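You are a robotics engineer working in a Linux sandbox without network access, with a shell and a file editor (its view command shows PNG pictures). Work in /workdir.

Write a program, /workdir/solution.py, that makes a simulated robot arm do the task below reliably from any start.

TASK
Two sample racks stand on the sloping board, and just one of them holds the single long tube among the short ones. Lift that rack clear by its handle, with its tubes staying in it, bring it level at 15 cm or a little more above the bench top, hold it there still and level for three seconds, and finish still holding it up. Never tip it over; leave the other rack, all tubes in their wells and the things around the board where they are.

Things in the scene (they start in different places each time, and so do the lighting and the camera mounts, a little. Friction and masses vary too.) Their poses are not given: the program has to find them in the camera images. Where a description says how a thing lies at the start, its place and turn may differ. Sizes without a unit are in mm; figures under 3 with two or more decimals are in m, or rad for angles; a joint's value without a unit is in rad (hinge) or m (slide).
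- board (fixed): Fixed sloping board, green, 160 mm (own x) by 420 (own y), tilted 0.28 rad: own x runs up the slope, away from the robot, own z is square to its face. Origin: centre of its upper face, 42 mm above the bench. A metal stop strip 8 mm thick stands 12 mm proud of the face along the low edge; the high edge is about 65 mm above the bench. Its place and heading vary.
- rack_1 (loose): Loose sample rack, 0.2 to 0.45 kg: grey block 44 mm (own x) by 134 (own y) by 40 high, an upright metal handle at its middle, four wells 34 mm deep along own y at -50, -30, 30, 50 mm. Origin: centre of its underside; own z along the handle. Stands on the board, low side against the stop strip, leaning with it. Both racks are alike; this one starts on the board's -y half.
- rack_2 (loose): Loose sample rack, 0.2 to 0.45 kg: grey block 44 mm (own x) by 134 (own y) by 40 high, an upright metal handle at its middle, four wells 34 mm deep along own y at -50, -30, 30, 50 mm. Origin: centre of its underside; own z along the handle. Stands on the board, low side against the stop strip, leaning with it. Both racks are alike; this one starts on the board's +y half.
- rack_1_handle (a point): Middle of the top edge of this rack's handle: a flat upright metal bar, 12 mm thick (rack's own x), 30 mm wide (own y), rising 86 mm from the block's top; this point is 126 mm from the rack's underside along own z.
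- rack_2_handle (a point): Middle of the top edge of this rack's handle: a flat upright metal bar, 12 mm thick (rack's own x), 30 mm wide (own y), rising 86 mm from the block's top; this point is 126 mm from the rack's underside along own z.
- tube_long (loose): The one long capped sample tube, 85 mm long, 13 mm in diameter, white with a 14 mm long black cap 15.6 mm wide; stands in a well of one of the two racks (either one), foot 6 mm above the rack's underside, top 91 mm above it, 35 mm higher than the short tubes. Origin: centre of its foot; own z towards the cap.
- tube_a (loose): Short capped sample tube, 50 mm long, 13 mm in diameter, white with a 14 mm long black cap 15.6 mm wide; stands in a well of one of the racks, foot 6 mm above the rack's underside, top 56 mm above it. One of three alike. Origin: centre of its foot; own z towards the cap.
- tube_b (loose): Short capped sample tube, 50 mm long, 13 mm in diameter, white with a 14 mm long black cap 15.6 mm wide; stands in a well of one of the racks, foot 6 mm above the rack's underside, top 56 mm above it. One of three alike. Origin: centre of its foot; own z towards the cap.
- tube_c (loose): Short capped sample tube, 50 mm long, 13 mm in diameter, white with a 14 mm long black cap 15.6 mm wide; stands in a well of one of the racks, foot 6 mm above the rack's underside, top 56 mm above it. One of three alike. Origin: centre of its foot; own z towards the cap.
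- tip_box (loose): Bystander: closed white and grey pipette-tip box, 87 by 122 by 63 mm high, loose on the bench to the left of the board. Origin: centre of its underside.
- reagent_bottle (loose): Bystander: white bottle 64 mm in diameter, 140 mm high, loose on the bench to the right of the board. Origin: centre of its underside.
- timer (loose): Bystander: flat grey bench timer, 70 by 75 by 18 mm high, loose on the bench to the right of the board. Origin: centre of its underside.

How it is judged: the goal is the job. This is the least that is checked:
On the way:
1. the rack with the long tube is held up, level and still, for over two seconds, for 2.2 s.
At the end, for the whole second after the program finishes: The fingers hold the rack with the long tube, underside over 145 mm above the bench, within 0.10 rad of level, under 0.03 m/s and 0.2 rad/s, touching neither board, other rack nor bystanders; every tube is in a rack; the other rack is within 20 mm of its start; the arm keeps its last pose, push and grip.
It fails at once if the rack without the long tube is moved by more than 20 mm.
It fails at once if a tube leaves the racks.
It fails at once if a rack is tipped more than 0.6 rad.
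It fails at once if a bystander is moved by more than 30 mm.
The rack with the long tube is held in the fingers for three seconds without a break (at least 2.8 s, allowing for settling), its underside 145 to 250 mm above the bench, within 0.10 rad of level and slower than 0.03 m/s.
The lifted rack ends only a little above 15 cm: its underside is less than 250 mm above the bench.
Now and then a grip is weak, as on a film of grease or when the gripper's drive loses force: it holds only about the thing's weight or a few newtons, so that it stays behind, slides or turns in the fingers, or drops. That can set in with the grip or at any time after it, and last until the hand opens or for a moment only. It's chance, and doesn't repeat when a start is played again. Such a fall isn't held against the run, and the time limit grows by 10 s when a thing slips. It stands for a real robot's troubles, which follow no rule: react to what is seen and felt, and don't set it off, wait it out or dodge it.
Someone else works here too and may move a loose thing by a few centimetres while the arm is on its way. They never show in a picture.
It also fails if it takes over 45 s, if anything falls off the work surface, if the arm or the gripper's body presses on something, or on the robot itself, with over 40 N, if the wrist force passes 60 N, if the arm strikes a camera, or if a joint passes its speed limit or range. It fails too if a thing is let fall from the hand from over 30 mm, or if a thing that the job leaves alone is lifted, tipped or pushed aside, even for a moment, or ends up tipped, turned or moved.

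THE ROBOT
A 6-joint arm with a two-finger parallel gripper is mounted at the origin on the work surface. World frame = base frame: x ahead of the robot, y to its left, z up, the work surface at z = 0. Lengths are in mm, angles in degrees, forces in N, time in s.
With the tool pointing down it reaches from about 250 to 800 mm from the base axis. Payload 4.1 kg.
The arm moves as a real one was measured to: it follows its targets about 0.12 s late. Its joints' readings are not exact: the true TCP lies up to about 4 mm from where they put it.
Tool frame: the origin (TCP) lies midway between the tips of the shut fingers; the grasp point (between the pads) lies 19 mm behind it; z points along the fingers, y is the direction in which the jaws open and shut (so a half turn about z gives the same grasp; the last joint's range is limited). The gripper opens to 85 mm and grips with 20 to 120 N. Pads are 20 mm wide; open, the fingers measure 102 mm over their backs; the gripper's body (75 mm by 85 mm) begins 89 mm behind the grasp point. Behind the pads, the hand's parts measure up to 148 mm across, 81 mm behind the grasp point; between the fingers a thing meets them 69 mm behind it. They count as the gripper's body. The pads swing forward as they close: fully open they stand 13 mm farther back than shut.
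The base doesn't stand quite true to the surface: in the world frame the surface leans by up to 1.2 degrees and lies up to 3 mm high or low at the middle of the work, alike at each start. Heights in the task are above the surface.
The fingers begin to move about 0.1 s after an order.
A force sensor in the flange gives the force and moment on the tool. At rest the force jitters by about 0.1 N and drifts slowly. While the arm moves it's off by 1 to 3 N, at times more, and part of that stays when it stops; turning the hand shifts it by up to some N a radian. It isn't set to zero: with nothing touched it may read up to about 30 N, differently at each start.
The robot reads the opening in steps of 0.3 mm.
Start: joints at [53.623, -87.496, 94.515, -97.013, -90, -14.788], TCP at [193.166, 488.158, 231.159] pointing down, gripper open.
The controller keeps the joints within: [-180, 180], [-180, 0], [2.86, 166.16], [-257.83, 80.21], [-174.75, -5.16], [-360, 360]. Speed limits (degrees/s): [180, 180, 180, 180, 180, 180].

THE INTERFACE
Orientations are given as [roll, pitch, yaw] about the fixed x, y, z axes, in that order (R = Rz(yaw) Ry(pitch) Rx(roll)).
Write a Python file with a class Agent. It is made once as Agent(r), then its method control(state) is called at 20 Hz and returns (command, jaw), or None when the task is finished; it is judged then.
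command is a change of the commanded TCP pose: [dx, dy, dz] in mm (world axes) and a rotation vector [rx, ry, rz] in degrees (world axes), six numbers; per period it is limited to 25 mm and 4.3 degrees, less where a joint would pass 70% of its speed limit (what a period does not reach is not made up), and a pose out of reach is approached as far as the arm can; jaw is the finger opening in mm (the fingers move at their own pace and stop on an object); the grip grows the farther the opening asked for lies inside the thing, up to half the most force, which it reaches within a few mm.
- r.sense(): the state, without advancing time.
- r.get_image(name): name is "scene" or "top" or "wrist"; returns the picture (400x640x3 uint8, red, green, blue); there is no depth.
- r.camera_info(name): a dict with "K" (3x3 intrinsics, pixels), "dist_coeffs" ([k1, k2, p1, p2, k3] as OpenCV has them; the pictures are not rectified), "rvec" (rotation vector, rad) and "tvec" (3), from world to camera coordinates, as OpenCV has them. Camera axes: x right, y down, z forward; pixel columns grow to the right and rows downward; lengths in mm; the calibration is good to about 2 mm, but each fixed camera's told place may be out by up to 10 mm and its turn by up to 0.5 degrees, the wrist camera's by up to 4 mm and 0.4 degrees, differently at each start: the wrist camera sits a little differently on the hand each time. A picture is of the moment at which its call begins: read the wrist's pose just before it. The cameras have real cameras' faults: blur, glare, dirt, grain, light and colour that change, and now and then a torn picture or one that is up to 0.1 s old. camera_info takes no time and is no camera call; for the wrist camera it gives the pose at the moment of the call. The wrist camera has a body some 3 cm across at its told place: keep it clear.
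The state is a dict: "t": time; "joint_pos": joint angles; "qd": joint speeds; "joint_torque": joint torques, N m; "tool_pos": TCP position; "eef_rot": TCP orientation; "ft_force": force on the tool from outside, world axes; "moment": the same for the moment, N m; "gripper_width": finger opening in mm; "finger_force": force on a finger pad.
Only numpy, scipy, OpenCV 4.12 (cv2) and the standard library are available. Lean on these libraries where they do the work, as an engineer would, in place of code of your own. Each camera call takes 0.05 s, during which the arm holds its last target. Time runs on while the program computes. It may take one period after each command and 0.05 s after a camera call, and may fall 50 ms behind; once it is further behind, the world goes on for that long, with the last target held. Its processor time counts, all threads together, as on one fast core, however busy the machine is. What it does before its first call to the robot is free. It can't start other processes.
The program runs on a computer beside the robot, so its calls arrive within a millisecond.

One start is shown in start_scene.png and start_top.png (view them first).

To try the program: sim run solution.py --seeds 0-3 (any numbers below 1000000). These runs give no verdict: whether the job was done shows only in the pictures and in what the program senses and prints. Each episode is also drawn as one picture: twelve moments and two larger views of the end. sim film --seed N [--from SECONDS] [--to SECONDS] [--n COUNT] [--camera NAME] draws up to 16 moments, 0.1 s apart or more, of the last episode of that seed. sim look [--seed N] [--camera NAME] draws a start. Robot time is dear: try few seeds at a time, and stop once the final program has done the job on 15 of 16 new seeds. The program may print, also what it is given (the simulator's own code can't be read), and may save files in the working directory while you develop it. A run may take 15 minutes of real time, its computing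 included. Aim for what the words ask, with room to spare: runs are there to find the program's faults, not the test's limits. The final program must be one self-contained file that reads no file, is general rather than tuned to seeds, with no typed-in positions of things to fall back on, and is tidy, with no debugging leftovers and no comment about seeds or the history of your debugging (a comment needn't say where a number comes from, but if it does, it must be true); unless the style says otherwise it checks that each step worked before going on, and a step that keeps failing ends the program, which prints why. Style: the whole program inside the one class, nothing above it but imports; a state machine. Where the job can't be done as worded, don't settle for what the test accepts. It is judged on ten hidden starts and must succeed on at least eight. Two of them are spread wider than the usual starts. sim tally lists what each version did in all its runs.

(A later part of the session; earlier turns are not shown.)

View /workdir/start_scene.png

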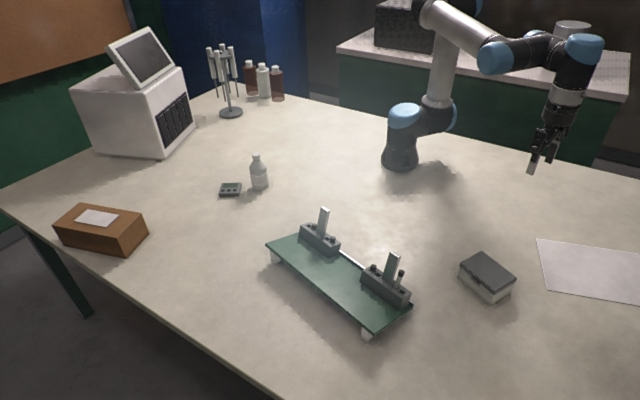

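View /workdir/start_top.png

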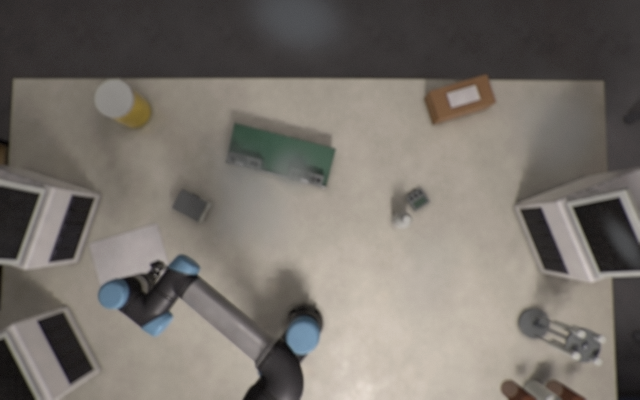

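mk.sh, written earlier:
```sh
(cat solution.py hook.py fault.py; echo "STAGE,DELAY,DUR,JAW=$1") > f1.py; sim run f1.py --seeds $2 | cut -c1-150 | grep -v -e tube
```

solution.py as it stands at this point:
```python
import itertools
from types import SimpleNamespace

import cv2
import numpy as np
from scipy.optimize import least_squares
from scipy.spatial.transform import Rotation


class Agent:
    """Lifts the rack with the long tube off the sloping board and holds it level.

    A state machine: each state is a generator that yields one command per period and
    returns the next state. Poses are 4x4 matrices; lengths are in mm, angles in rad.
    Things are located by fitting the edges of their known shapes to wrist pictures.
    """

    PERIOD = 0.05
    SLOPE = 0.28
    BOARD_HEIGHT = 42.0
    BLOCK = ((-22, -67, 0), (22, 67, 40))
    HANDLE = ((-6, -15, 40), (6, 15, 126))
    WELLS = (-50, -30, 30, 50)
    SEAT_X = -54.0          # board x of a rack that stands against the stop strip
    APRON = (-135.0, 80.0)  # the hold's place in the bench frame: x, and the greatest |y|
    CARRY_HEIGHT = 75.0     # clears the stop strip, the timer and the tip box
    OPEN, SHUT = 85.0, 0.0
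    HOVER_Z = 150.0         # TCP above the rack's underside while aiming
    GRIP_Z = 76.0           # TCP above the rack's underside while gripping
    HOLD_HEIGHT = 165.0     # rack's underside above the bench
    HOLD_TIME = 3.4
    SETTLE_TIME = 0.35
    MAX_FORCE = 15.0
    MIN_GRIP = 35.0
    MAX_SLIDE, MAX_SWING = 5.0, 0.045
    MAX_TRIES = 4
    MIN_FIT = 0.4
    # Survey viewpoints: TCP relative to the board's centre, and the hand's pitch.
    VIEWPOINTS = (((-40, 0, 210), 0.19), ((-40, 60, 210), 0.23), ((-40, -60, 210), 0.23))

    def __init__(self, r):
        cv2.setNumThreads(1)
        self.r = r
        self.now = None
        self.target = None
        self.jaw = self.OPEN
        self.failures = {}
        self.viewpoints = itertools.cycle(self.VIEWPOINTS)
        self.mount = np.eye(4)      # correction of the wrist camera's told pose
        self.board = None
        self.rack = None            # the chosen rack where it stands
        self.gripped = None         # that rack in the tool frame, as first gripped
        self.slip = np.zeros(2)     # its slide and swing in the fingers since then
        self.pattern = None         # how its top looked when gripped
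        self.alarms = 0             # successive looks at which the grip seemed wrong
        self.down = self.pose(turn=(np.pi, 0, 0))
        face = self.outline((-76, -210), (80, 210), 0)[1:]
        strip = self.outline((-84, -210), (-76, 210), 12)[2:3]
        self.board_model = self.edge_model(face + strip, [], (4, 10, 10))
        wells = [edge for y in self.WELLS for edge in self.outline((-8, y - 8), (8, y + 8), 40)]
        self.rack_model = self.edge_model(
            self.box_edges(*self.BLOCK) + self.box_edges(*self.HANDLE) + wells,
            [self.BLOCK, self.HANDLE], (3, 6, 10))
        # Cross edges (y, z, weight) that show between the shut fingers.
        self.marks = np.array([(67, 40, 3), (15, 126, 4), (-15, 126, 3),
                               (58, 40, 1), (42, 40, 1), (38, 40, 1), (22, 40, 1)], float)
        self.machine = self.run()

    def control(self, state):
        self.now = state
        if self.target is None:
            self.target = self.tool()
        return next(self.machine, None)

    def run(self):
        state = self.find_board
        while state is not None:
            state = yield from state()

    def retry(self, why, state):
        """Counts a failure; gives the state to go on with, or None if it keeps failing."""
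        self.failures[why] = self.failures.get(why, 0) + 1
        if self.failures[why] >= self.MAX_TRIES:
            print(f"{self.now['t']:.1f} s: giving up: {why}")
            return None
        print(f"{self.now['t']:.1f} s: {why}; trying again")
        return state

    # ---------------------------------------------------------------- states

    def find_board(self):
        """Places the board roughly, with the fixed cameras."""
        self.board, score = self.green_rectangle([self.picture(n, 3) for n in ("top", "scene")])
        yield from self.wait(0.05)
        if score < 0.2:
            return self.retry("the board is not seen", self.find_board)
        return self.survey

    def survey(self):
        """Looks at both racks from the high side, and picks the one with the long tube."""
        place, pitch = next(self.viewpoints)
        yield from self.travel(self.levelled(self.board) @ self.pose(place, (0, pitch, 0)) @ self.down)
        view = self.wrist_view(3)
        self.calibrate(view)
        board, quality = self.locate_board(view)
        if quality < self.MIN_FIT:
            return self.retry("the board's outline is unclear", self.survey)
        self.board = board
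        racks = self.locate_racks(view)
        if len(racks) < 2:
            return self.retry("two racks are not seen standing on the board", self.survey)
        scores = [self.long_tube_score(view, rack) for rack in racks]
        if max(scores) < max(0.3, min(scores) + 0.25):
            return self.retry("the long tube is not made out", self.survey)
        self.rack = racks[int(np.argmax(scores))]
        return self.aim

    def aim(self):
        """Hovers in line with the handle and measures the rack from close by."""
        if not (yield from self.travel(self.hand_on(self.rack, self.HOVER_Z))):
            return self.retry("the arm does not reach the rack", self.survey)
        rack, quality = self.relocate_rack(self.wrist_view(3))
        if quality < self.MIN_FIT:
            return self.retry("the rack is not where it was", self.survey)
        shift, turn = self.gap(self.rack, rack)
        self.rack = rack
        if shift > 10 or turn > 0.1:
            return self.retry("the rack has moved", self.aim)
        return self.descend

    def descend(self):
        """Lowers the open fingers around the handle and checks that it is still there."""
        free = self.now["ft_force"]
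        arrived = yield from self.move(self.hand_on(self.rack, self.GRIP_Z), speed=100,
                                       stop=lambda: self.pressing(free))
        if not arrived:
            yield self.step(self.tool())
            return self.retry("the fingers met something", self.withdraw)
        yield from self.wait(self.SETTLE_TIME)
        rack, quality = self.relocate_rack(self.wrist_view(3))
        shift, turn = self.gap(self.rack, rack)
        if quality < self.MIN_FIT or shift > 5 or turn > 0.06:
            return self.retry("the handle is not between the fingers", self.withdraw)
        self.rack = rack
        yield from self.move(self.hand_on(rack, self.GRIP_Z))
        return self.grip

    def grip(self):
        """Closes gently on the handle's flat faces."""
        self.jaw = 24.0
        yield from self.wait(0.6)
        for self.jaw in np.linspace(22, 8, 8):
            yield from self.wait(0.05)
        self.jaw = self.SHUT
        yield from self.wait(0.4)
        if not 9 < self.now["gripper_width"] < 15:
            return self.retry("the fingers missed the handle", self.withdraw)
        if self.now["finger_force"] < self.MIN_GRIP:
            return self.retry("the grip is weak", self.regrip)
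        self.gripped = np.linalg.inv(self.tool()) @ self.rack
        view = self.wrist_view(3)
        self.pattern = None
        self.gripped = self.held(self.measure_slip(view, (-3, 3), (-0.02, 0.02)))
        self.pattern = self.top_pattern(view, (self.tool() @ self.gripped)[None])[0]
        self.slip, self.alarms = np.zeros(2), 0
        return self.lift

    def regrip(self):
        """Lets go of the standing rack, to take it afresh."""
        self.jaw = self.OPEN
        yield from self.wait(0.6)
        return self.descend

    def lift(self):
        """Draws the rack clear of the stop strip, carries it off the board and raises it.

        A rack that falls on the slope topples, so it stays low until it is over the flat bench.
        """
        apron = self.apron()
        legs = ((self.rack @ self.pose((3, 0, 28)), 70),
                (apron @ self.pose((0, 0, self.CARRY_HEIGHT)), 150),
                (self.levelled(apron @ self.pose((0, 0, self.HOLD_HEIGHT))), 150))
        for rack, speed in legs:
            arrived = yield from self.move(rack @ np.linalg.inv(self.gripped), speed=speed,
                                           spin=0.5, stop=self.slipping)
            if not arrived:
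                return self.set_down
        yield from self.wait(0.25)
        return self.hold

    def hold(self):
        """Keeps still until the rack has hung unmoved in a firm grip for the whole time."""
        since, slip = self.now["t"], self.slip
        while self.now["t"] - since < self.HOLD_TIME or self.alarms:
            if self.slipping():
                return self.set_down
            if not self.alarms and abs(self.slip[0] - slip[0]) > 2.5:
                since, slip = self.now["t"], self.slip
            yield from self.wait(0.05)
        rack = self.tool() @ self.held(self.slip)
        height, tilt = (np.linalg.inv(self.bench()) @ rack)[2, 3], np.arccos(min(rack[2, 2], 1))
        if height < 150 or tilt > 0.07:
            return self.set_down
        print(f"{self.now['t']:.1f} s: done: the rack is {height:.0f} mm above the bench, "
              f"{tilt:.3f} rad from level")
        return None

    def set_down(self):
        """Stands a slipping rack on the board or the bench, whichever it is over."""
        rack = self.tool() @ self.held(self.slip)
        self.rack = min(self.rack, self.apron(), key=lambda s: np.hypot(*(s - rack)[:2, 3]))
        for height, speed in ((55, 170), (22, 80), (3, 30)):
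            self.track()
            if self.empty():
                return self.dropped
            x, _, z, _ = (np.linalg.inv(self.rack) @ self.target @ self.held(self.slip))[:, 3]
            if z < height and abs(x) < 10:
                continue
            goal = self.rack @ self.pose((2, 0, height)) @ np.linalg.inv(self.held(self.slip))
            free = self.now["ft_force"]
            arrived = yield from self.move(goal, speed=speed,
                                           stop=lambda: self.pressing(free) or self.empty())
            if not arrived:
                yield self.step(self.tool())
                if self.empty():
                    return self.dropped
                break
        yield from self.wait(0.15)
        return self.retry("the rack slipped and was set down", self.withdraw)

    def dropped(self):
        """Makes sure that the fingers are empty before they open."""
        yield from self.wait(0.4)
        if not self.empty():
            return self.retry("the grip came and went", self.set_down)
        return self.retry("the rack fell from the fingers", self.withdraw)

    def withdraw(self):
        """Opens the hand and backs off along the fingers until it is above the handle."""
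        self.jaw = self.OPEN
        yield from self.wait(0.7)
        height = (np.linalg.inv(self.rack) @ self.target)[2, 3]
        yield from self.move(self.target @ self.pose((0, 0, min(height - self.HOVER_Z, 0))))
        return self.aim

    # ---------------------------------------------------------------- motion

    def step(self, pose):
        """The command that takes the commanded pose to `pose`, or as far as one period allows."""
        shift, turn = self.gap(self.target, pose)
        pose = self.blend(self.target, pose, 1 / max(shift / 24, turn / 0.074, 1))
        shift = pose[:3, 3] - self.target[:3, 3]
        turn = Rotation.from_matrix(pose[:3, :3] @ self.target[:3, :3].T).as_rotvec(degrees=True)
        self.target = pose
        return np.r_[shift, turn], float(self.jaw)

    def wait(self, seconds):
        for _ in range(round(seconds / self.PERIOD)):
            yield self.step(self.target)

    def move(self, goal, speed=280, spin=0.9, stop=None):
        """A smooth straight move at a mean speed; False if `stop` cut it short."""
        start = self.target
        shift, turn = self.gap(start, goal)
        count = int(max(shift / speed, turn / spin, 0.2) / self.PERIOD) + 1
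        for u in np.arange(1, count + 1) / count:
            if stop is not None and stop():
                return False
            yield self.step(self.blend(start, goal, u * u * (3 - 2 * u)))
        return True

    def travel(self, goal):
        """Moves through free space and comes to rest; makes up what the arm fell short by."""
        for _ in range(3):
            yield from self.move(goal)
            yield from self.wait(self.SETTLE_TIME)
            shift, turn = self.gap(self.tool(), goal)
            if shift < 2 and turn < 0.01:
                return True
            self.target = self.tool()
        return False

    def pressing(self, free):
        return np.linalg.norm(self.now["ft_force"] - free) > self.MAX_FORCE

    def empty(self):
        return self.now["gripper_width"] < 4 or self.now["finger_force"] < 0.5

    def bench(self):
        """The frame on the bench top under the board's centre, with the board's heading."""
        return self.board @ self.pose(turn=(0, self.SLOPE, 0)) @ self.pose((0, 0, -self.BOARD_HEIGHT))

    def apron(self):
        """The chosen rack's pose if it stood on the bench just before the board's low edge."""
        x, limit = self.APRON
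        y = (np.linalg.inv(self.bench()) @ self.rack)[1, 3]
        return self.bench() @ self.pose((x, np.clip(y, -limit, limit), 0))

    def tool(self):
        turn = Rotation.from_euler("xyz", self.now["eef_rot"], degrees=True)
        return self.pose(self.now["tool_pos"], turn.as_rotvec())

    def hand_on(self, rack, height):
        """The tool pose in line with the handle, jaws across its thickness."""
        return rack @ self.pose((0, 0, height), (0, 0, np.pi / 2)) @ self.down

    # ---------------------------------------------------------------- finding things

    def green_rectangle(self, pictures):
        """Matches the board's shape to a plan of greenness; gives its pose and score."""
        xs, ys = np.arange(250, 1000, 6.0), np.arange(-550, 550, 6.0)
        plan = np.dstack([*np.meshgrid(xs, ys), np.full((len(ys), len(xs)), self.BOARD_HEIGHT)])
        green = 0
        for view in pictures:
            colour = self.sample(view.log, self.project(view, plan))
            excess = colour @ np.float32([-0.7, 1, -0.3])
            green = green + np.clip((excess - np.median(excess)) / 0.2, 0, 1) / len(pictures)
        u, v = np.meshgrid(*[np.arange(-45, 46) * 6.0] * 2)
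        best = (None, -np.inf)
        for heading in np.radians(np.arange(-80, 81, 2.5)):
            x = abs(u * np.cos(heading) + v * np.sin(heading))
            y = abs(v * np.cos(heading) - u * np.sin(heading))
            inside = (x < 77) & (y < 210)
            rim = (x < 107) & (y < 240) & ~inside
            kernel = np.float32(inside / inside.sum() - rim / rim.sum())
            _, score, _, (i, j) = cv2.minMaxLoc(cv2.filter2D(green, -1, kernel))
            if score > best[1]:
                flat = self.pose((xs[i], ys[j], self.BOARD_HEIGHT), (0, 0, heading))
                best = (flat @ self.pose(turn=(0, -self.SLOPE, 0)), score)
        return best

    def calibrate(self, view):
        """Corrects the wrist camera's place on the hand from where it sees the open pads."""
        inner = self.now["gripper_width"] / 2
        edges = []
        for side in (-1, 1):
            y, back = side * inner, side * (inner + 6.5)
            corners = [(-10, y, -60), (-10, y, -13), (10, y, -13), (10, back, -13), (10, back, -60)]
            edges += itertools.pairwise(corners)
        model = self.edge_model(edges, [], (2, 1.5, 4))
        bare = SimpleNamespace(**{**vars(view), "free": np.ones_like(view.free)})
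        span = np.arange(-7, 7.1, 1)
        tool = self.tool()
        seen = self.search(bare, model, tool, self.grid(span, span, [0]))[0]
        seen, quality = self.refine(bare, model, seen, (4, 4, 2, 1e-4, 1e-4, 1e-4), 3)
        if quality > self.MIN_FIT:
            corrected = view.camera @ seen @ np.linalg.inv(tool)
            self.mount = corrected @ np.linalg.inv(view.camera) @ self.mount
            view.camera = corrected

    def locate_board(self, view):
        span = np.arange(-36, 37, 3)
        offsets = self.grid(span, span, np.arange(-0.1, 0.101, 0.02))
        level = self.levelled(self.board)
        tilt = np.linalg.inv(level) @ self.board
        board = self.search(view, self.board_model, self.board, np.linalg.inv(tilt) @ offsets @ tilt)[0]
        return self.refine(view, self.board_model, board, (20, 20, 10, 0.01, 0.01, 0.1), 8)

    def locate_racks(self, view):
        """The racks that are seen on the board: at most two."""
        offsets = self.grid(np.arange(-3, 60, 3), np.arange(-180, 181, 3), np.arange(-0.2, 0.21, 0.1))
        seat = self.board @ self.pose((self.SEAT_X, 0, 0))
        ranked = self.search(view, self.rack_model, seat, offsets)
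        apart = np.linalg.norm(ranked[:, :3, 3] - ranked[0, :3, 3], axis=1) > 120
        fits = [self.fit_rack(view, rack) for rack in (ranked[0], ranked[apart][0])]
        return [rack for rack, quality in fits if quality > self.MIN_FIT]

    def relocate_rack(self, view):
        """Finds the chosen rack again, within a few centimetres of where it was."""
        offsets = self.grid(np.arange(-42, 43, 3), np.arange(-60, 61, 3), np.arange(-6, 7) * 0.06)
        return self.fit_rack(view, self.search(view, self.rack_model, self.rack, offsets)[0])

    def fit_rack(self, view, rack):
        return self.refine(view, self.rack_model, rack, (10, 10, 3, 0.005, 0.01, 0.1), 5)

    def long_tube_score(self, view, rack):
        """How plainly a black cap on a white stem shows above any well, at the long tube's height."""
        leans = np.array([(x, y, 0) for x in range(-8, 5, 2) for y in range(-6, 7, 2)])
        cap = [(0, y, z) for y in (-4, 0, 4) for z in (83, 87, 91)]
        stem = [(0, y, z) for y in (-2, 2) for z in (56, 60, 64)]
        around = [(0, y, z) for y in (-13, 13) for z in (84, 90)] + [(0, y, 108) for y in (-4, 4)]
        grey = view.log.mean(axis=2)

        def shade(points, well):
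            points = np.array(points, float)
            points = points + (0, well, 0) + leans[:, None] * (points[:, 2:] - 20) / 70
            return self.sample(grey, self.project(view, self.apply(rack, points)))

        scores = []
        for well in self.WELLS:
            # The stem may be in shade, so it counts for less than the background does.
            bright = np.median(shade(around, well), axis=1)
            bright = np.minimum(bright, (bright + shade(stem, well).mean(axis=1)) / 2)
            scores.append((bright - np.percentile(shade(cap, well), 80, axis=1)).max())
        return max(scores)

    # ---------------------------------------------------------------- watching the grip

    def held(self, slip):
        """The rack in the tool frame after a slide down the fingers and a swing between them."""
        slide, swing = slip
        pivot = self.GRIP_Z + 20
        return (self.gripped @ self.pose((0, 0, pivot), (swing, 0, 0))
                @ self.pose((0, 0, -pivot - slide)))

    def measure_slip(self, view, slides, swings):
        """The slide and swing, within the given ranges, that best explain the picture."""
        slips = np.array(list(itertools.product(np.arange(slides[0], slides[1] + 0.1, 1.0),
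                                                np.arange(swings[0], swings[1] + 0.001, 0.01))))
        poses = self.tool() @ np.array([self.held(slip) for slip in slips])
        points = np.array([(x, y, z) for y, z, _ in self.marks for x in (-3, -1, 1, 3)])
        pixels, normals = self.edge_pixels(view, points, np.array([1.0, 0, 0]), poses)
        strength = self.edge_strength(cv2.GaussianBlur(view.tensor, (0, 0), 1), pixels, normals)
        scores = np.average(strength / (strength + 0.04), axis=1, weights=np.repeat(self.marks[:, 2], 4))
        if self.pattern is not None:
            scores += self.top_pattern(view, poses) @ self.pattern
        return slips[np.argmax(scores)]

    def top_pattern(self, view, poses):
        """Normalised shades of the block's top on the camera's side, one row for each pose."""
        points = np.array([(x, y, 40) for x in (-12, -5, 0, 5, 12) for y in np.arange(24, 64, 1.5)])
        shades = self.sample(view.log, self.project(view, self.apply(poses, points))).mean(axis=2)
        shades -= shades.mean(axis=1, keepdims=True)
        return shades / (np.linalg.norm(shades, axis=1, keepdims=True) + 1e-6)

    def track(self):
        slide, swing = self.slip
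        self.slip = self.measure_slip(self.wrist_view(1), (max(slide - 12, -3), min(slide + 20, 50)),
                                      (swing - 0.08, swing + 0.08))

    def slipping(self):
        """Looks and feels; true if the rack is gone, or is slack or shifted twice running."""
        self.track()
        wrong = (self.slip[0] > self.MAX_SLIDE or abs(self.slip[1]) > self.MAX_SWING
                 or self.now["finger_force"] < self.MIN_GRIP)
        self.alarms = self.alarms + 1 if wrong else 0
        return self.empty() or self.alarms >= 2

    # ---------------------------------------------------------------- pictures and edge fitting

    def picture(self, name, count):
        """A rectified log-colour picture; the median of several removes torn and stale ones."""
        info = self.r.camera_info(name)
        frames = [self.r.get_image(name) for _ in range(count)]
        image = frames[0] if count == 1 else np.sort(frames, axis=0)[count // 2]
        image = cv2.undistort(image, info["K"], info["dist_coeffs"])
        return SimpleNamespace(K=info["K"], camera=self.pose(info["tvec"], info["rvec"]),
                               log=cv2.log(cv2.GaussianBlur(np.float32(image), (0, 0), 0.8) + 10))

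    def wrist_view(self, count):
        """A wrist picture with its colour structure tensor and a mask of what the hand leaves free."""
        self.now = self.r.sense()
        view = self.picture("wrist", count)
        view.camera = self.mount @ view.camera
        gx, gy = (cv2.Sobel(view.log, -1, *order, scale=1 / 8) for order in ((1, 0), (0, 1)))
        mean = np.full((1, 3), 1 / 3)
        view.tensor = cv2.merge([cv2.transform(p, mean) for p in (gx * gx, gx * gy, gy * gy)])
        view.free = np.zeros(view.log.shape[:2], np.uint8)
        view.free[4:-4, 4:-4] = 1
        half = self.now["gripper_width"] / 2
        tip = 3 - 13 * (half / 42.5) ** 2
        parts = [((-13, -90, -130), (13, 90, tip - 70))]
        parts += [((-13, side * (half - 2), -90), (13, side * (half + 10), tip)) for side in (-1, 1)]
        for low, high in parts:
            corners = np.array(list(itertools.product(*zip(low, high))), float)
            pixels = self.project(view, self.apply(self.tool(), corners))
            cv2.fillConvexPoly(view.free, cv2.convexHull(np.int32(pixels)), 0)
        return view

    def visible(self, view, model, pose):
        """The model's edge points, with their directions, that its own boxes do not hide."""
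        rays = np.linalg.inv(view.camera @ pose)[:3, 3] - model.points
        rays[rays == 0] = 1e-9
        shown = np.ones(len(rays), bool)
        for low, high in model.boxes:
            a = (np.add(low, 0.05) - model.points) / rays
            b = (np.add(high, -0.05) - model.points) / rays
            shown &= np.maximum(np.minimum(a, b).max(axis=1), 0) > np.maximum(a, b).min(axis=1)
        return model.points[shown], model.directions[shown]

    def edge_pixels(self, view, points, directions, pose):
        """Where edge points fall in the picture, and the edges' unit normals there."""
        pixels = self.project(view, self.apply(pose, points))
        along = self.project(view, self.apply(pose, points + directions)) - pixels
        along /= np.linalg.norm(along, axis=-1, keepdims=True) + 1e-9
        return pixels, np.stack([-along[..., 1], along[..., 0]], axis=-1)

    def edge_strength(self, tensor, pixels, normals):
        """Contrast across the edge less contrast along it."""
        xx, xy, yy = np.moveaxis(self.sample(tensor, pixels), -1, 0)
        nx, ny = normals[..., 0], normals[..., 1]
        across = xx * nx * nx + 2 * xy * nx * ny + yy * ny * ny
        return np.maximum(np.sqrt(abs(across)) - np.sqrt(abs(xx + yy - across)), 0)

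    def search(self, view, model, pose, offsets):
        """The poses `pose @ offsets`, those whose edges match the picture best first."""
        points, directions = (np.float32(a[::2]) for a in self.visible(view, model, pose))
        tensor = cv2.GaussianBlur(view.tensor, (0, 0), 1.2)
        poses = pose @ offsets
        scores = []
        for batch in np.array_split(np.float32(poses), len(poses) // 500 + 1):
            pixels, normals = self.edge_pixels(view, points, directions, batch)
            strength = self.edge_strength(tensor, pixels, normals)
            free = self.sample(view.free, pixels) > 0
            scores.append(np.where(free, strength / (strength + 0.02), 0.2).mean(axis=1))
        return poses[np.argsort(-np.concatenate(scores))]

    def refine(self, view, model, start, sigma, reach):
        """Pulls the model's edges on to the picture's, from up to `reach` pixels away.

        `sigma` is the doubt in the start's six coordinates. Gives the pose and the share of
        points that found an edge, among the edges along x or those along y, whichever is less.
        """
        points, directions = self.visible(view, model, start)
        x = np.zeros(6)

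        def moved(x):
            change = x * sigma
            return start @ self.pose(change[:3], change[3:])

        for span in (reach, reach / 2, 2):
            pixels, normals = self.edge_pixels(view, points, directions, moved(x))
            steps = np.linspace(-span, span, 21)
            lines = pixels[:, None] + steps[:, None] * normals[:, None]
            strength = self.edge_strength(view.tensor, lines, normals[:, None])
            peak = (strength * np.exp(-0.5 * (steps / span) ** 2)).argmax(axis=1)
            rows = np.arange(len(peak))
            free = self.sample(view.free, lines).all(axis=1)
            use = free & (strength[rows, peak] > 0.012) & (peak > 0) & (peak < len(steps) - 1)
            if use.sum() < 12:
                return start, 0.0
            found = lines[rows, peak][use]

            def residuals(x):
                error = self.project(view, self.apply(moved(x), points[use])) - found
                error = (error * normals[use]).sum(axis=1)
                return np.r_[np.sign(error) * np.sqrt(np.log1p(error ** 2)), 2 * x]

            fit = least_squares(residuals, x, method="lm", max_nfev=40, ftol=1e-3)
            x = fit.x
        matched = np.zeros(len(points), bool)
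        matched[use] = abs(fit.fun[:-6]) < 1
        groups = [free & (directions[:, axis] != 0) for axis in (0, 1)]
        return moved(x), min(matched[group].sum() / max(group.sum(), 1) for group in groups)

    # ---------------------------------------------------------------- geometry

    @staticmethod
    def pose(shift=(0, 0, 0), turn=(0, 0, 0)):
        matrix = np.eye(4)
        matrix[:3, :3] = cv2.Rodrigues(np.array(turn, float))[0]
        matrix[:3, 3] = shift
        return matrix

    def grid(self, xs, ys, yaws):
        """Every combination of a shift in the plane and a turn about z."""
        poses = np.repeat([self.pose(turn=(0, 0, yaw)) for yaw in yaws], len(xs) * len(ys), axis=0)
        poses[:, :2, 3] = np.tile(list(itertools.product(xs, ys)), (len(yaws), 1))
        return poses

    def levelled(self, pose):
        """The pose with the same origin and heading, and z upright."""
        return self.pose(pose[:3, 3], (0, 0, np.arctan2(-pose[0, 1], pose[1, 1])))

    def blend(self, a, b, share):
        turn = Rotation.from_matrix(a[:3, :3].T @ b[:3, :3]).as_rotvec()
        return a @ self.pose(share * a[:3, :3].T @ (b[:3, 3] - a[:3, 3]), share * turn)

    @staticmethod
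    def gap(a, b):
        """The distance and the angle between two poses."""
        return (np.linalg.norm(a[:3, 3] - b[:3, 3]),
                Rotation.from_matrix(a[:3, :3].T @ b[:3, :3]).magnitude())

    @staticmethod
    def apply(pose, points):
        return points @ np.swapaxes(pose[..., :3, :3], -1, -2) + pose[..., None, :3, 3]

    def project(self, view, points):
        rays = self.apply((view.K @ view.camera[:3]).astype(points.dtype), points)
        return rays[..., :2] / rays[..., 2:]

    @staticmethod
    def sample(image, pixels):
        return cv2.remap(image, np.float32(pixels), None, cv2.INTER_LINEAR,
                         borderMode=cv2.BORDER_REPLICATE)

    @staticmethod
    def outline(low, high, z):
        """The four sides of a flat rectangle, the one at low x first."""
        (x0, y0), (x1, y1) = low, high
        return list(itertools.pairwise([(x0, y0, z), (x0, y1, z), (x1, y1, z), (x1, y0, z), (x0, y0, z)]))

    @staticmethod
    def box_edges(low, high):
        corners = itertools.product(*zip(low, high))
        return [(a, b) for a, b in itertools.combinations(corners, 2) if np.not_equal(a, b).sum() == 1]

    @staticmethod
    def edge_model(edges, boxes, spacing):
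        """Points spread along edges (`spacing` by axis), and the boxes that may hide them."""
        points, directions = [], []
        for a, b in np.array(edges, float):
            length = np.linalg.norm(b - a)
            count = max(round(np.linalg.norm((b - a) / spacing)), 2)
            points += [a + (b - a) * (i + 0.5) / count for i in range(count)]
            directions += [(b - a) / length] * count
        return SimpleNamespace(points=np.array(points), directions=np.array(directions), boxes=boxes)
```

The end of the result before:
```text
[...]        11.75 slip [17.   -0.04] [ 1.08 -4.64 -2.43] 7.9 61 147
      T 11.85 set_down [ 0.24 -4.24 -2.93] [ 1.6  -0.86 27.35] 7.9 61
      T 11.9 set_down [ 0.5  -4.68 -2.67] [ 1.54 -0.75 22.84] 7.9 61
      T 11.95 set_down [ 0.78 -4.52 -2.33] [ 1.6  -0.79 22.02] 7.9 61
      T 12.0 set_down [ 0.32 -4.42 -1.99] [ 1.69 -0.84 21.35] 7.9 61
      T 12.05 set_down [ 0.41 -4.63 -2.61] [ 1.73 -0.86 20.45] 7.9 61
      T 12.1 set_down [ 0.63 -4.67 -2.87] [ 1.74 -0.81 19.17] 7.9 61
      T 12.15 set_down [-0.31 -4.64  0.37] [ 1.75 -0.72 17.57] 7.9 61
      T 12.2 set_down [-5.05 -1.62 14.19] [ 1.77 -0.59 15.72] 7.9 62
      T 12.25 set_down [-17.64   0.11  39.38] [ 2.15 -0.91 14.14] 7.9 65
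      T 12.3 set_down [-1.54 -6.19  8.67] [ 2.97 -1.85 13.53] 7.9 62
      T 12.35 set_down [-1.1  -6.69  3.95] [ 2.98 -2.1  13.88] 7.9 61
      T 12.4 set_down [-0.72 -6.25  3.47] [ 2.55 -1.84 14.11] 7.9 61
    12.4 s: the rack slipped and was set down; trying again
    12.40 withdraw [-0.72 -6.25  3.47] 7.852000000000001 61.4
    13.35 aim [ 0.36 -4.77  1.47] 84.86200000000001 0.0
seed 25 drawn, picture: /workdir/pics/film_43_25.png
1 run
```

```bash
cd /workdir; python3 - <<'E'
s=open('solution.py').read()
def rep(a,b):
    global s
    assert s.count(a)==1,a
    s=s.replace(a,b)
rep("max(0.3, min(scores) + 0.25)","max(0.2, min(scores) + 0.25)")
rep("HOVER_Z = 150.0","HOVER_Z = 135.0")
rep("    MAX_FORCE = 15.0\n","    BUMP, TOUCH = 15.0, 6.0  # N: forces that stop a brisk move and a slow one\n")
rep("stop=lambda: self.pressing(free))","stop=lambda: self.pressing(free, self.BUMP))")
rep("for height, speed in ((55, 170), (22, 80), (3, 30)):","for height, speed, limit in ((55, 170, self.BUMP), (28, 80, self.BUMP), (2, 14, self.TOUCH)):")
rep("self.pressing(free) or self.empty()","self.pressing(free, limit) or self.empty()")
rep("def pressing(self, free):","def pressing(self, free, limit):")
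rep("> self.MAX_FORCE","> limit")
rep('''        since, slip = self.now["t"], self.slip
        while''','''        since, slide = self.now["t"], self.slip[0]
        while''')
rep('''            if not self.alarms and abs(self.slip[0] - slip[0]) > 2.5:
                since, slip = self.now["t"], self.slip
''','''            if not self.alarms and self.slip[0] > slide + 2.5:
                since, slide = self.now["t"], self.slip[0]
''')
open('solution.py','w').write(s)
E
cp fault0.py fault.py; cat >> fault.py <<'E'
F=Agent
class Agent(F):
    def survey(s):
        n=yield from F.survey(s)
        if s.rack is not None: s.rack=s.rack@s.pose((-20,35,0),(0,0,.15))
        return n
E
sh mk.sh "'lift',1.2,.6,12.2" 25| grep -v -e fit; sh mk.sh "'hold',.5,3.5,11.9" 26| grep -v -e fit
```

```text
seed 25: ran (27.97 s, 0.82 s of it while the program computed)
  peaks (forces smoothed over 0.04 s; joint_speed as a share of its limit): {'wrist_N': 6.9, 'joint_speed': 0.51}
  printed:
    0.00 find_board [ 0.68 -4.56 -0.02] 85.466 0.0
    0.43 survey [ 0.76 -4.82 -0.09] 85.466 0.0
    3.33 aim [ 0.29 -3.78  0.44] 84.86200000000001 0.0
    6.0 s: the rack has moved; trying again
    6.04 aim [ 0.79 -3.87  0.47] 84.86200000000001 0.0
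    6.95 descend [ 0.23 -4.27  0.5 ] 84.86200000000001 0.0
    8.65 grip [ 0.4  -4.64  0.54] 84.86200000000001 0.0
    10.05 lift [ 0.77 -3.95  2.85] 10.570000000000002 59.4
       11.50 slip [ 1. -0.] [ 0.98 -5.99 -0.67] 12.1 1 135
       11.60 slip [16.   -0.01] [ 1.75 -7.23 -2.74] 12.1 2 137
    11.60 set_down [ 1.75 -7.23 -2.74] 12.08 1.8
       11.65 slip [19. -0.] [ 0.77 -3.69  0.01] 12.1 0 139
    id 0.68
    11.65 dropped [ 0.77 -3.69  0.01] 12.08 0.4
    12.1 s: the grip came and went; trying again
    12.10 set_down [-1.11 -5.09  2.55] 7.852000000000001 61.9
       12.10 slip [26.   -0.01] [-1.11 -5.09  2.55] 7.9 62 141
       12.45 slip [33.   -0.01] [ 0.82 -5.32 -2.48] 7.2 62 169
       12.75 slip [32.   -0.01] [ 1.22 -5.05 -2.92] 7.2 62 171
    14.8 s: the rack slipped and was set down; trying again
    14.85 withdraw [ 0.14 -4.96  0.71] 7.248000000000001 62.0
    15.80 aim [ 0.05 -4.91  0.17] 84.86200000000001 0.0
    16.40 descend [ 0.82 -4.33 -0.33] 84.86200000000001 0.0
    18.07 grip [ 0.97 -4.4   0.58] 84.86200000000001 0.0
    19.48 lift [ 0.77 -3.98  2.96] 10.570000000000002 59.4
    23.18 hold [ 0.69 -4.57 -3.22] 10.570000000000002 58.7
    26.7 s: done: the rack is 165 mm above the bench, 0.001 rad from level
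seed 25 drawn, picture: /workdir/pics/film_44_25.png
1 run
seed 26: ran (30.28 s, 0.73 s of it while the program computed)
  peaks (forces smoothed over 0.04 s; joint_speed as a share of its limit): {'wrist_N': 6.47, 'joint_speed': 0.49}
  printed:
    0.00 find_board [ 3.07 -1.78 -2.79] 85.466 0.0
    0.42 survey [ 3.11 -1.77 -2.96] 85.466 0.0
    3.23 aim [ 2.09 -1.87 -3.  ] 84.86200000000001 0.0
    5.9 s: the rack has moved; trying again
    5.89 aim [ 3.69 -1.51 -2.31] 84.86200000000001 0.0
    6.73 descend [ 3.49 -1.29 -2.85] 84.86200000000001 0.0
    8.43 grip [ 3.31 -1.6  -2.51] 84.86200000000001 0.0
    9.83 lift [1.46 0.4  1.99] 10.268 59.0
       10.38 slip [ 4.   -0.01] [ 3.87 -2.62 -7.2 ] 10.3 59 109
       10.48 slip [ 5.   -0.01] [ 4.25 -2.33 -6.95] 10.3 59 113
       10.58 slip [ 5.   -0.01] [ 4.01 -1.97 -7.23] 10.3 59 118
       10.68 slip [ 5.   -0.01] [ 3.61 -1.3  -7.01] 10.3 59 122
       10.78 slip [ 5.   -0.01] [ 3.6  -2.11 -6.85] 10.3 59 125
       10.88 slip [ 5.   -0.01] [ 3.78 -2.4  -6.97] 10.3 59 127
       10.98 slip [ 5.   -0.01] [ 3.63 -2.29 -7.33] 10.3 59 128
       11.08 slip [ 5.   -0.01] [ 4.36 -2.98 -7.3 ] 10.3 59 129
       11.18 slip [ 5. -0.] [ 4.4  -2.16 -7.6 ] 10.3 59 130
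       11.28 slip [ 5. -0.] [ 3.56 -3.18 -7.63] 10.3 59 132
       11.38 slip [ 4.   -0.01] [ 3.49 -3.17 -7.63] 10.3 59 134
       11.48 slip [ 4. -0.] [ 3.98 -2.65 -7.53] 10.3 59 137
       11.58 slip [ 4.   -0.01] [ 3.11 -2.32 -6.19] 10.3 59 140
       11.68 slip [ 4.   -0.01] [ 3.75 -2.43 -7.17] 10.3 59 142
       11.78 slip [ 4.   -0.01] [ 4.18 -2.05 -7.3 ] 10.3 59 144
       11.88 slip [ 4.   -0.01] [ 3.57 -1.72 -6.1 ] 10.3 59 146
       11.98 slip [ 4.   -0.01] [ 3.65 -2.03 -6.34] 10.3 59 148
       12.08 slip [ 4.   -0.01] [ 3.2  -1.73 -7.36] 10.3 59 148
       12.18 slip [ 4.   -0.01] [ 3.44 -1.27 -8.14] 10.3 59 150
       12.28 slip [ 4.   -0.01] [ 3.35 -1.93 -7.92] 10.3 59 154
       12.38 slip [ 4.   -0.01] [ 2.83 -1.92 -9.17] 10.3 59 160
       12.48 slip [ 4.   -0.01] [ 3.74 -1.99 -8.32] 10.3 59 169
       12.58 slip [ 4.   -0.01] [ 3.11 -3.07 -6.7 ] 10.3 59 179
       12.68 slip [ 4.   -0.01] [ 2.6  -2.35 -7.54] 10.3 59 190
       12.78 slip [ 4.   -0.01] [ 2.61 -1.73 -7.13] 10.3 59 201
       12.88 slip [ 4.   -0.01] [ 2.92 -1.88 -7.51] 10.3 59 211
       12.98 slip [ 4.   -0.01] [ 3.27 -1.69 -7.32] 10.3 59 221
       13.08 slip [ 4.   -0.01] [ 3.54 -2.04 -6.82] 10.3 59 229
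    13.43 hold [ 3.02 -1.71 -7.  ] 10.268 58.5
       13.43 slip [ 4.   -0.01] [ 3.02 -1.71 -7.  ] 10.3 59 238
       13.53 slip [ 4.   -0.01] [ 3.11 -1.49 -6.95] 10.3 59 238
       13.63 slip [ 4.   -0.01] [ 3.01 -1.73 -7.2 ] 10.3 59 238
       13.73 slip [ 4.   -0.01] [ 3.12 -1.64 -7.05] 10.3 59 238
       13.83 slip [ 4.   -0.01] [ 3.31 -1.64 -7.05] 10.3 59 238
       13.93 slip [ 4.   -0.01] [ 3.33 -1.6  -7.05] 10.3 59 238
       14.03 slip [ 4.   -0.01] [ 3.21 -1.62 -7.09] 10.3 59 238
       14.13 slip [ 4.   -0.01] [ 3.12 -1.59 -7.13] 10.3 59 238
       14.23 slip [ 4.   -0.01] [ 3.31 -1.61 -6.64] 11.8 4 238
       14.33 slip [ 4.   -0.01] [ 3.35 -1.46 -7.22] 11.8 3 238
    14.33 set_down [ 3.35 -1.46 -7.22] 11.778 2.8
       14.38 slip [ 4.   -0.01] [ 3.13 -1.64 -7.27] 11.8 3 238
       15.08 slip [ 4.   -0.01] [ 3.27 -2.4  -8.85] 11.8 3 142
       15.48 slip [ 4.   -0.01] [ 3.71 -1.14 -6.59] 11.8 3 112
    17.6 s: the rack slipped and was set down; trying again
    id 3.07
    17.58 withdraw [ 3.12 -1.89 -7.22] 10.268 60.8
    18.53 aim [ 2.7  -0.56 -2.32] 84.86200000000001 0.0
    19.13 descend [ 3.18 -1.69 -3.12] 84.86200000000001 0.0
    20.88 grip [ 3.61 -1.54 -3.05] 84.86200000000001 0.0
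    22.28 lift [ 2.23 -0.8   0.97] 10.570000000000002 59.1
    25.48 hold [ 3.46 -1.8  -7.06] 10.570000000000002 58.5
    29.0 s: done: the rack is 165 mm above the bench, 0.001 rad from level
seed 26 drawn, picture: /workdir/pics/film_45_26.png
1 run
```

```bash
cd /workdir; sed -n 1,310p solution.py; awk 'length>105' solution.py; python3 -m pyflakes solution.py 2>&1 | head
```

```text
import itertools
from types import SimpleNamespace

import cv2
import numpy as np
from scipy.optimize import least_squares
from scipy.spatial.transform import Rotation


class Agent:
    """Lifts the rack with the long tube off the sloping board and holds it level.

    A state machine: each state is a generator that yields one command per period and
    returns the next state. Poses are 4x4 matrices; lengths are in mm, angles in rad.
    Things are located by fitting the edges of their known shapes to wrist pictures.
    """

    PERIOD = 0.05
    SLOPE = 0.28
    BOARD_HEIGHT = 42.0
    BLOCK = ((-22, -67, 0), (22, 67, 40))
    HANDLE = ((-6, -15, 40), (6, 15, 126))
    WELLS = (-50, -30, 30, 50)
    SEAT_X = -54.0          # board x of a rack that stands against the stop strip
    APRON = (-135.0, 80.0)  # the hold's place in the bench frame: x, and the greatest |y|
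    CARRY_HEIGHT = 75.0     # clears the stop strip, the timer and the tip box
    OPEN, SHUT = 85.0, 0.0
    HOVER_Z = 135.0         # TCP above the rack's underside while aiming
    GRIP_Z = 76.0           # TCP above the rack's underside while gripping
    HOLD_HEIGHT = 165.0     # rack's underside above the bench
    HOLD_TIME = 3.4
    SETTLE_TIME = 0.35
    BUMP, TOUCH = 15.0, 6.0  # N: forces that stop a brisk move and a slow one
    MIN_GRIP = 35.0
    MAX_SLIDE, MAX_SWING = 5.0, 0.045
    MAX_TRIES = 4
    MIN_FIT = 0.4
    # Survey viewpoints: TCP relative to the board's centre, and the hand's pitch.
    VIEWPOINTS = (((-40, 0, 210), 0.19), ((-40, 60, 210), 0.23), ((-40, -60, 210), 0.23))

    def __init__(self, r):
        cv2.setNumThreads(1)
        self.r = r
        self.now = None
        self.target = None
        self.jaw = self.OPEN
        self.failures = {}
        self.viewpoints = itertools.cycle(self.VIEWPOINTS)
        self.mount = np.eye(4)      # correction of the wrist camera's told pose
        self.board = None
        self.rack = None            # the chosen rack where it stands
        self.gripped = None         # that rack in the tool frame, as first gripped
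        self.slip = np.zeros(2)     # its slide and swing in the fingers since then
        self.pattern = None         # how its top looked when gripped
        self.alarms = 0             # successive looks at which the grip seemed wrong
        self.down = self.pose(turn=(np.pi, 0, 0))
        face = self.outline((-76, -210), (80, 210), 0)[1:]
        strip = self.outline((-84, -210), (-76, 210), 12)[2:3]
        self.board_model = self.edge_model(face + strip, [], (4, 10, 10))
        wells = [edge for y in self.WELLS for edge in self.outline((-8, y - 8), (8, y + 8), 40)]
        self.rack_model = self.edge_model(
            self.box_edges(*self.BLOCK) + self.box_edges(*self.HANDLE) + wells,
            [self.BLOCK, self.HANDLE], (3, 6, 10))
        # Cross edges (y, z, weight) that show between the shut fingers.
        self.marks = np.array([(67, 40, 3), (15, 126, 4), (-15, 126, 3),
                               (58, 40, 1), (42, 40, 1), (38, 40, 1), (22, 40, 1)], float)
        self.machine = self.run()

    def control(self, state):
        self.now = state
        if self.target is None:
            self.target = self.tool()
        return next(self.machine, None)

    def run(self):
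        state = self.find_board
        while state is not None:
            state = yield from state()

    def retry(self, why, state):
        """Counts a failure; gives the state to go on with, or None if it keeps failing."""
        self.failures[why] = self.failures.get(why, 0) + 1
        if self.failures[why] >= self.MAX_TRIES:
            print(f"{self.now['t']:.1f} s: giving up: {why}")
            return None
        print(f"{self.now['t']:.1f} s: {why}; trying again")
        return state

    # ---------------------------------------------------------------- states

    def find_board(self):
        """Places the board roughly, with the fixed cameras."""
        self.board, score = self.green_rectangle([self.picture(n, 3) for n in ("top", "scene")])
        yield from self.wait(0.05)
        if score < 0.2:
            return self.retry("the board is not seen", self.find_board)
        return self.survey

    def survey(self):
        """Looks at both racks from the high side, and picks the one with the long tube."""
        place, pitch = next(self.viewpoints)
        yield from self.travel(self.levelled(self.board) @ self.pose(place, (0, pitch, 0)) @ self.down)
        view = self.wrist_view(3)
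        self.calibrate(view)
        board, quality = self.locate_board(view)
        if quality < self.MIN_FIT:
            return self.retry("the board's outline is unclear", self.survey)
        self.board = board
        racks = self.locate_racks(view)
        if len(racks) < 2:
            return self.retry("two racks are not seen standing on the board", self.survey)
        scores = [self.long_tube_score(view, rack) for rack in racks]
        if max(scores) < max(0.2, min(scores) + 0.25):
            return self.retry("the long tube is not made out", self.survey)
        self.rack = racks[int(np.argmax(scores))]
        return self.aim

    def aim(self):
        """Hovers in line with the handle and measures the rack from close by."""
        if not (yield from self.travel(self.hand_on(self.rack, self.HOVER_Z))):
            return self.retry("the arm does not reach the rack", self.survey)
        rack, quality = self.relocate_rack(self.wrist_view(3))
        if quality < self.MIN_FIT:
            return self.retry("the rack is not where it was", self.survey)
        shift, turn = self.gap(self.rack, rack)
        self.rack = rack
        if shift > 10 or turn > 0.1:
            return self.retry("the rack has moved", self.aim)
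        return self.descend

    def descend(self):
        """Lowers the open fingers around the handle and checks that it is still there."""
        free = self.now["ft_force"]
        arrived = yield from self.move(self.hand_on(self.rack, self.GRIP_Z), speed=100,
                                       stop=lambda: self.pressing(free, self.BUMP))
        if not arrived:
            yield self.step(self.tool())
            return self.retry("the fingers met something", self.withdraw)
        yield from self.wait(self.SETTLE_TIME)
        rack, quality = self.relocate_rack(self.wrist_view(3))
        shift, turn = self.gap(self.rack, rack)
        if quality < self.MIN_FIT or shift > 5 or turn > 0.06:
            return self.retry("the handle is not between the fingers", self.withdraw)
        self.rack = rack
        yield from self.move(self.hand_on(rack, self.GRIP_Z))
        return self.grip

    def grip(self):
        """Closes gently on the handle's flat faces."""
        self.jaw = 24.0
        yield from self.wait(0.6)
        for self.jaw in np.linspace(22, 8, 8):
            yield from self.wait(0.05)
        self.jaw = self.SHUT
        yield from self.wait(0.4)
        if not 9 < self.now["gripper_width"] < 15:
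            return self.retry("the fingers missed the handle", self.withdraw)
        if self.now["finger_force"] < self.MIN_GRIP:
            return self.retry("the grip is weak", self.regrip)
        self.gripped = np.linalg.inv(self.tool()) @ self.rack
        view = self.wrist_view(3)
        self.pattern = None
        self.gripped = self.held(self.measure_slip(view, (-3, 3), (-0.02, 0.02)))
        self.pattern = self.top_pattern(view, (self.tool() @ self.gripped)[None])[0]
        self.slip, self.alarms = np.zeros(2), 0
        return self.lift

    def regrip(self):
        """Lets go of the standing rack, to take it afresh."""
        self.jaw = self.OPEN
        yield from self.wait(0.6)
        return self.descend

    def lift(self):
        """Draws the rack clear of the stop strip, carries it off the board and raises it.

        A rack that falls on the slope topples, so it stays low until it is over the flat bench.
        """
        apron = self.apron()
        legs = ((self.rack @ self.pose((3, 0, 28)), 70),
                (apron @ self.pose((0, 0, self.CARRY_HEIGHT)), 150),
                (self.levelled(apron @ self.pose((0, 0, self.HOLD_HEIGHT))), 150))
        for rack, speed in legs:
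            arrived = yield from self.move(rack @ np.linalg.inv(self.gripped), speed=speed,
                                           spin=0.5, stop=self.slipping)
            if not arrived:
                return self.set_down
        yield from self.wait(0.25)
        return self.hold

    def hold(self):
        """Keeps still until the rack has hung unmoved in a firm grip for the whole time."""
        since, slide = self.now["t"], self.slip[0]
        while self.now["t"] - since < self.HOLD_TIME or self.alarms:
            if self.slipping():
                return self.set_down
            if not self.alarms and self.slip[0] > slide + 2.5:
                since, slide = self.now["t"], self.slip[0]
            yield from self.wait(0.05)
        rack = self.tool() @ self.held(self.slip)
        height, tilt = (np.linalg.inv(self.bench()) @ rack)[2, 3], np.arccos(min(rack[2, 2], 1))
        if height < 150 or tilt > 0.07:
            return self.set_down
        print(f"{self.now['t']:.1f} s: done: the rack is {height:.0f} mm above the bench, "
              f"{tilt:.3f} rad from level")
        return None

    def set_down(self):
        """Stands a slipping rack on the board or the bench, whichever it is over."""
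        rack = self.tool() @ self.held(self.slip)
        self.rack = min(self.rack, self.apron(), key=lambda s: np.hypot(*(s - rack)[:2, 3]))
        for height, speed, limit in ((55, 170, self.BUMP), (28, 80, self.BUMP), (2, 14, self.TOUCH)):
            self.track()
            if self.empty():
                return self.dropped
            x, _, z, _ = (np.linalg.inv(self.rack) @ self.target @ self.held(self.slip))[:, 3]
            if z < height and abs(x) < 10:
                continue
            goal = self.rack @ self.pose((2, 0, height)) @ np.linalg.inv(self.held(self.slip))
            free = self.now["ft_force"]
            arrived = yield from self.move(goal, speed=speed,
                                           stop=lambda: self.pressing(free, limit) or self.empty())
            if not arrived:
                yield self.step(self.tool())
                if self.empty():
                    return self.dropped
                break
        yield from self.wait(0.15)
        return self.retry("the rack slipped and was set down", self.withdraw)

    def dropped(self):
        """Makes sure that the fingers are empty before they open."""
        yield from self.wait(0.4)
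        if not self.empty():
            return self.retry("the grip came and went", self.set_down)
        return self.retry("the rack fell from the fingers", self.withdraw)

    def withdraw(self):
        """Opens the hand and backs off along the fingers until it is above the handle."""
        self.jaw = self.OPEN
        yield from self.wait(0.7)
        height = (np.linalg.inv(self.rack) @ self.target)[2, 3]
        yield from self.move(self.target @ self.pose((0, 0, min(height - self.HOVER_Z, 0))))
        return self.aim

    # ---------------------------------------------------------------- motion

    def step(self, pose):
        """The command that takes the commanded pose to `pose`, or as far as one period allows."""
        shift, turn = self.gap(self.target, pose)
        pose = self.blend(self.target, pose, 1 / max(shift / 24, turn / 0.074, 1))
        shift = pose[:3, 3] - self.target[:3, 3]
        turn = Rotation.from_matrix(pose[:3, :3] @ self.target[:3, :3].T).as_rotvec(degrees=True)
        self.target = pose
        return np.r_[shift, turn], float(self.jaw)

    def wait(self, seconds):
        for _ in range(round(seconds / self.PERIOD)):
            yield self.step(self.target)

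    def move(self, goal, speed=280, spin=0.9, stop=None):
        """A smooth straight move at a mean speed; False if `stop` cut it short."""
        start = self.target
        shift, turn = self.gap(start, goal)
        count = int(max(shift / speed, turn / spin, 0.2) / self.PERIOD) + 1
        for u in np.arange(1, count + 1) / count:
            if stop is not None and stop():
                return False
            yield self.step(self.blend(start, goal, u * u * (3 - 2 * u)))
        return True

    def travel(self, goal):
        """Moves through free space and comes to rest; makes up what the arm fell short by."""
        for _ in range(3):
            yield from self.move(goal)
            yield from self.wait(self.SETTLE_TIME)
            shift, turn = self.gap(self.tool(), goal)
            if shift < 2 and turn < 0.01:
                return True
            self.target = self.tool()
        return False

    def pressing(self, free, limit):
        return np.linalg.norm(self.now["ft_force"] - free) > limit

    def empty(self):
        return self.now["gripper_width"] < 4 or self.now["finger_force"] < 0.5

    def bench(self):
        """The frame on the bench top under the board's centre, with the board's heading."""
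        return self.board @ self.pose(turn=(0, self.SLOPE, 0)) @ self.pose((0, 0, -self.BOARD_HEIGHT))

    def apron(self):
        """The chosen rack's pose if it stood on the bench just before the board's low edge."""
        x, limit = self.APRON
        y = (np.linalg.inv(self.bench()) @ self.rack)[1, 3]
        return self.bench() @ self.pose((x, np.clip(y, -limit, limit), 0))

    def tool(self):
        turn = Rotation.from_euler("xyz", self.now["eef_rot"], degrees=True)
        return self.pose(self.now["tool_pos"], turn.as_rotvec())

    def hand_on(self, rack, height):
        """The tool pose in line with the handle, jaws across its thickness."""
        return rack @ self.pose((0, 0, height), (0, 0, np.pi / 2)) @ self.down

    # ---------------------------------------------------------------- finding things

    def green_rectangle(self, pictures):
        """Matches the board's shape to a plan of greenness; gives its pose and score."""
        return list(itertools.pairwise([(x0, y0, z), (x0, y1, z), (x1, y1, z), (x1, y0, z), (x0, y0, z)]))
```

```bash
cd /workdir; python3 - <<'E'
s=open('solution.py').read()
def rep(a,b):
    global s
    assert s.count(a)==1,a
    s=s.replace(a,b)
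rep('''        for self.jaw in np.linspace(22, 8, 8):
''','''        for opening in np.linspace(22, 8, 8):
            self.jaw = opening
''')
rep("np.arange(-0.2, 0.21, 0.1))","np.arange(-3, 4) * 0.1)")
rep('''        return list(itertools.pairwise([(x0, y0, z), (x0, y1, z), (x1, y1, z), (x1, y0, z), (x0, y0, z)]))''','''        corners = [(x0, y0, z), (x0, y1, z), (x1, y1, z), (x1, y0, z)]
        return list(itertools.pairwise(corners + corners[:1]))''')
rep("black cap on a white stem shows","black cap on a paler stem shows")
open('solution.py','w').write(s)
E
sim run solution.py --seeds 100-107; sim run solution.py --seeds 108-115; sim tally | tail -2
```

```text
seed 100: ran (17.12 s, 0.52 s of it while the program computed)
  peaks (forces smoothed over 0.04 s; joint_speed as a share of its limit): {'wrist_N': 4.38, 'joint_speed': 0.31}
  printed:
    15.8 s: done: the rack is 165 mm above the bench, 0.001 rad from level
seed 101: ran (17.49 s, 0.44 s of it while the program computed)
  peaks (forces smoothed over 0.04 s; joint_speed as a share of its limit): {'wrist_N': 5.22, 'joint_speed': 0.37}
  printed:
    16.2 s: done: the rack is 164 mm above the bench, 0.010 rad from level
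seed 102: ran (20.41 s, 0.61 s of it while the program computed)
  peaks (forces smoothed over 0.04 s; joint_speed as a share of its limit): {'wrist_N': 5.02, 'joint_speed': 0.48}
  printed:
    8.8 s: the grip is weak; trying again
    19.1 s: done: the rack is 168 mm above the bench, 0.010 rad from level
seed 103: ran (16.72 s, 0.53 s of it while the program computed)
  peaks (forces smoothed over 0.04 s; joint_speed as a share of its limit): {'wrist_N': 3.55, 'joint_speed': 0.53}
  printed:
    15.4 s: done: the rack is 165 mm above the bench, 0.001 rad from level
seed 104: ran (16.67 s, 0.47 s of it while the program computed)
  peaks (forces smoothed over 0.04 s; joint_speed as a share of its limit): {'wrist_N': 5.14, 'joint_speed': 0.33}
  printed:
    15.4 s: done: the rack is 165 mm above the bench, 0.010 rad from level
seed 105: ran (16.76 s, 0.76 s of it while the program computed)
  peaks (forces smoothed over 0.04 s; joint_speed as a share of its limit): {'wrist_N': 5.15, 'joint_speed': 0.38}
  printed:
    15.5 s: done: the rack is 164 mm above the bench, 0.001 rad from level
seed 106: ran (17.21 s, 0.51 s of it while the program computed)
  peaks (forces smoothed over 0.04 s; joint_speed as a share of its limit): {'wrist_N': 5.18, 'joint_speed': 0.51}
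  printed:
    15.9 s: done: the rack is 165 mm above the bench, 0.001 rad from level
seed 107: ran (17.32 s, 0.77 s of it while the program computed)
  peaks (forces smoothed over 0.04 s; joint_speed as a share of its limit): {'wrist_N': 4.21, 'joint_speed': 0.36}
  printed:
    16.0 s: done: the rack is 163 mm above the bench, 0.010 rad from level
seed 100 drawn, picture: /workdir/pics/film_53_100.png
seed 101 drawn, picture: /workdir/pics/film_53_101.png
seed 102 drawn, picture: /workdir/pics/film_53_102.png
seed 103 drawn, picture: /workdir/pics/film_53_103.png
seed 104 drawn, picture: /workdir/pics/film_53_104.png
seed 105 drawn, picture: /workdir/pics/film_53_105.png
seed 106 drawn, picture: /workdir/pics/film_53_106.png
seed 107 drawn, picture: /workdir/pics/film_53_107.png
8 run
seed 108: ran (17.06 s, 0.51 s of it while the program computed)
  peaks (forces smoothed over 0.04 s; joint_speed as a share of its limit): {'wrist_N': 5.29, 'joint_speed': 0.5}
  printed:
    15.8 s: done: the rack is 166 mm above the bench, 0.001 rad from level
seed 109: ran (17.37 s, 0.52 s of it while the program computed)
  peaks (forces smoothed over 0.04 s; joint_speed as a share of its limit): {'wrist_N': 6.11, 'joint_speed': 0.44}
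  printed:
    16.1 s: done: the rack is 165 mm above the bench, 0.010 rad from level
seed 110: ran (16.93 s, 0.48 s of it while the program computed)
  peaks (forces smoothed over 0.04 s; joint_speed as a share of its limit): {'wrist_N': 3.99, 'joint_speed': 0.45}
  printed:
    15.6 s: done: the rack is 165 mm above the bench, 0.001 rad from level
seed 111: ran (17.29 s, 0.44 s of it while the program computed)
  peaks (forces smoothed over 0.04 s; joint_speed as a share of its limit): {'wrist_N': 3.52, 'joint_speed': 0.51}
  printed:
    16.0 s: done: the rack is 165 mm above the bench, 0.001 rad from level
seed 112: ran (16.49 s, 0.59 s of it while the program computed)
  peaks (forces smoothed over 0.04 s; joint_speed as a share of its limit): {'wrist_N': 4.99, 'joint_speed': 0.36}
  printed:
    15.2 s: done: the rack is 164 mm above the bench, 0.001 rad from level
seed 113: ran (17.47 s, 0.62 s of it while the program computed)
  peaks (forces smoothed over 0.04 s; joint_speed as a share of its limit): {'wrist_N': 6.26, 'joint_speed': 0.52}
  printed:
    16.2 s: done: the rack is 165 mm above the bench, 0.001 rad from level
seed 114: ran (17.55 s, 0.6 s of it while the program computed)
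  peaks (forces smoothed over 0.04 s; joint_speed as a share of its limit): {'wrist_N': 5.2, 'joint_speed': 0.35}
  printed:
    16.2 s: done: the rack is 165 mm above the bench, 0.001 rad from level
seed 115: ran (17.42 s, 0.62 s of it while the program computed)
  peaks (forces smoothed over 0.04 s; joint_speed as a share of its limit): {'wrist_N': 4.05, 'joint_speed': 0.51}
  printed:
    16.1 s: done: the rack is 166 mm above the bench, 0.001 rad from level
seed 108 drawn, picture: /workdir/pics/film_61_108.png
seed 109 drawn, picture: /workdir/pics/film_61_109.png
seed 110 drawn, picture: /workdir/pics/film_61_110.png
seed 111 drawn, picture: /workdir/pics/film_61_111.png
seed 112 drawn, picture: /workdir/pics/film_61_112.png
seed 113 drawn, picture: /workdir/pics/film_61_113.png
seed 114 drawn, picture: /workdir/pics/film_61_114.png
seed 115 drawn, picture: /workdir/pics/film_61_115.png
8 run
version 16, f1.py: 1 runs, on seeds 26; peak wrist force 6 N, highest fall 3 mm, largest shift of a thing to be left alone 0 mm
version 17, solution.py as it stands: 16 runs, on seeds 100-115; peak wrist force 6 N, highest fall 0 mm, largest shift of a thing to be left alone 0 mm
```

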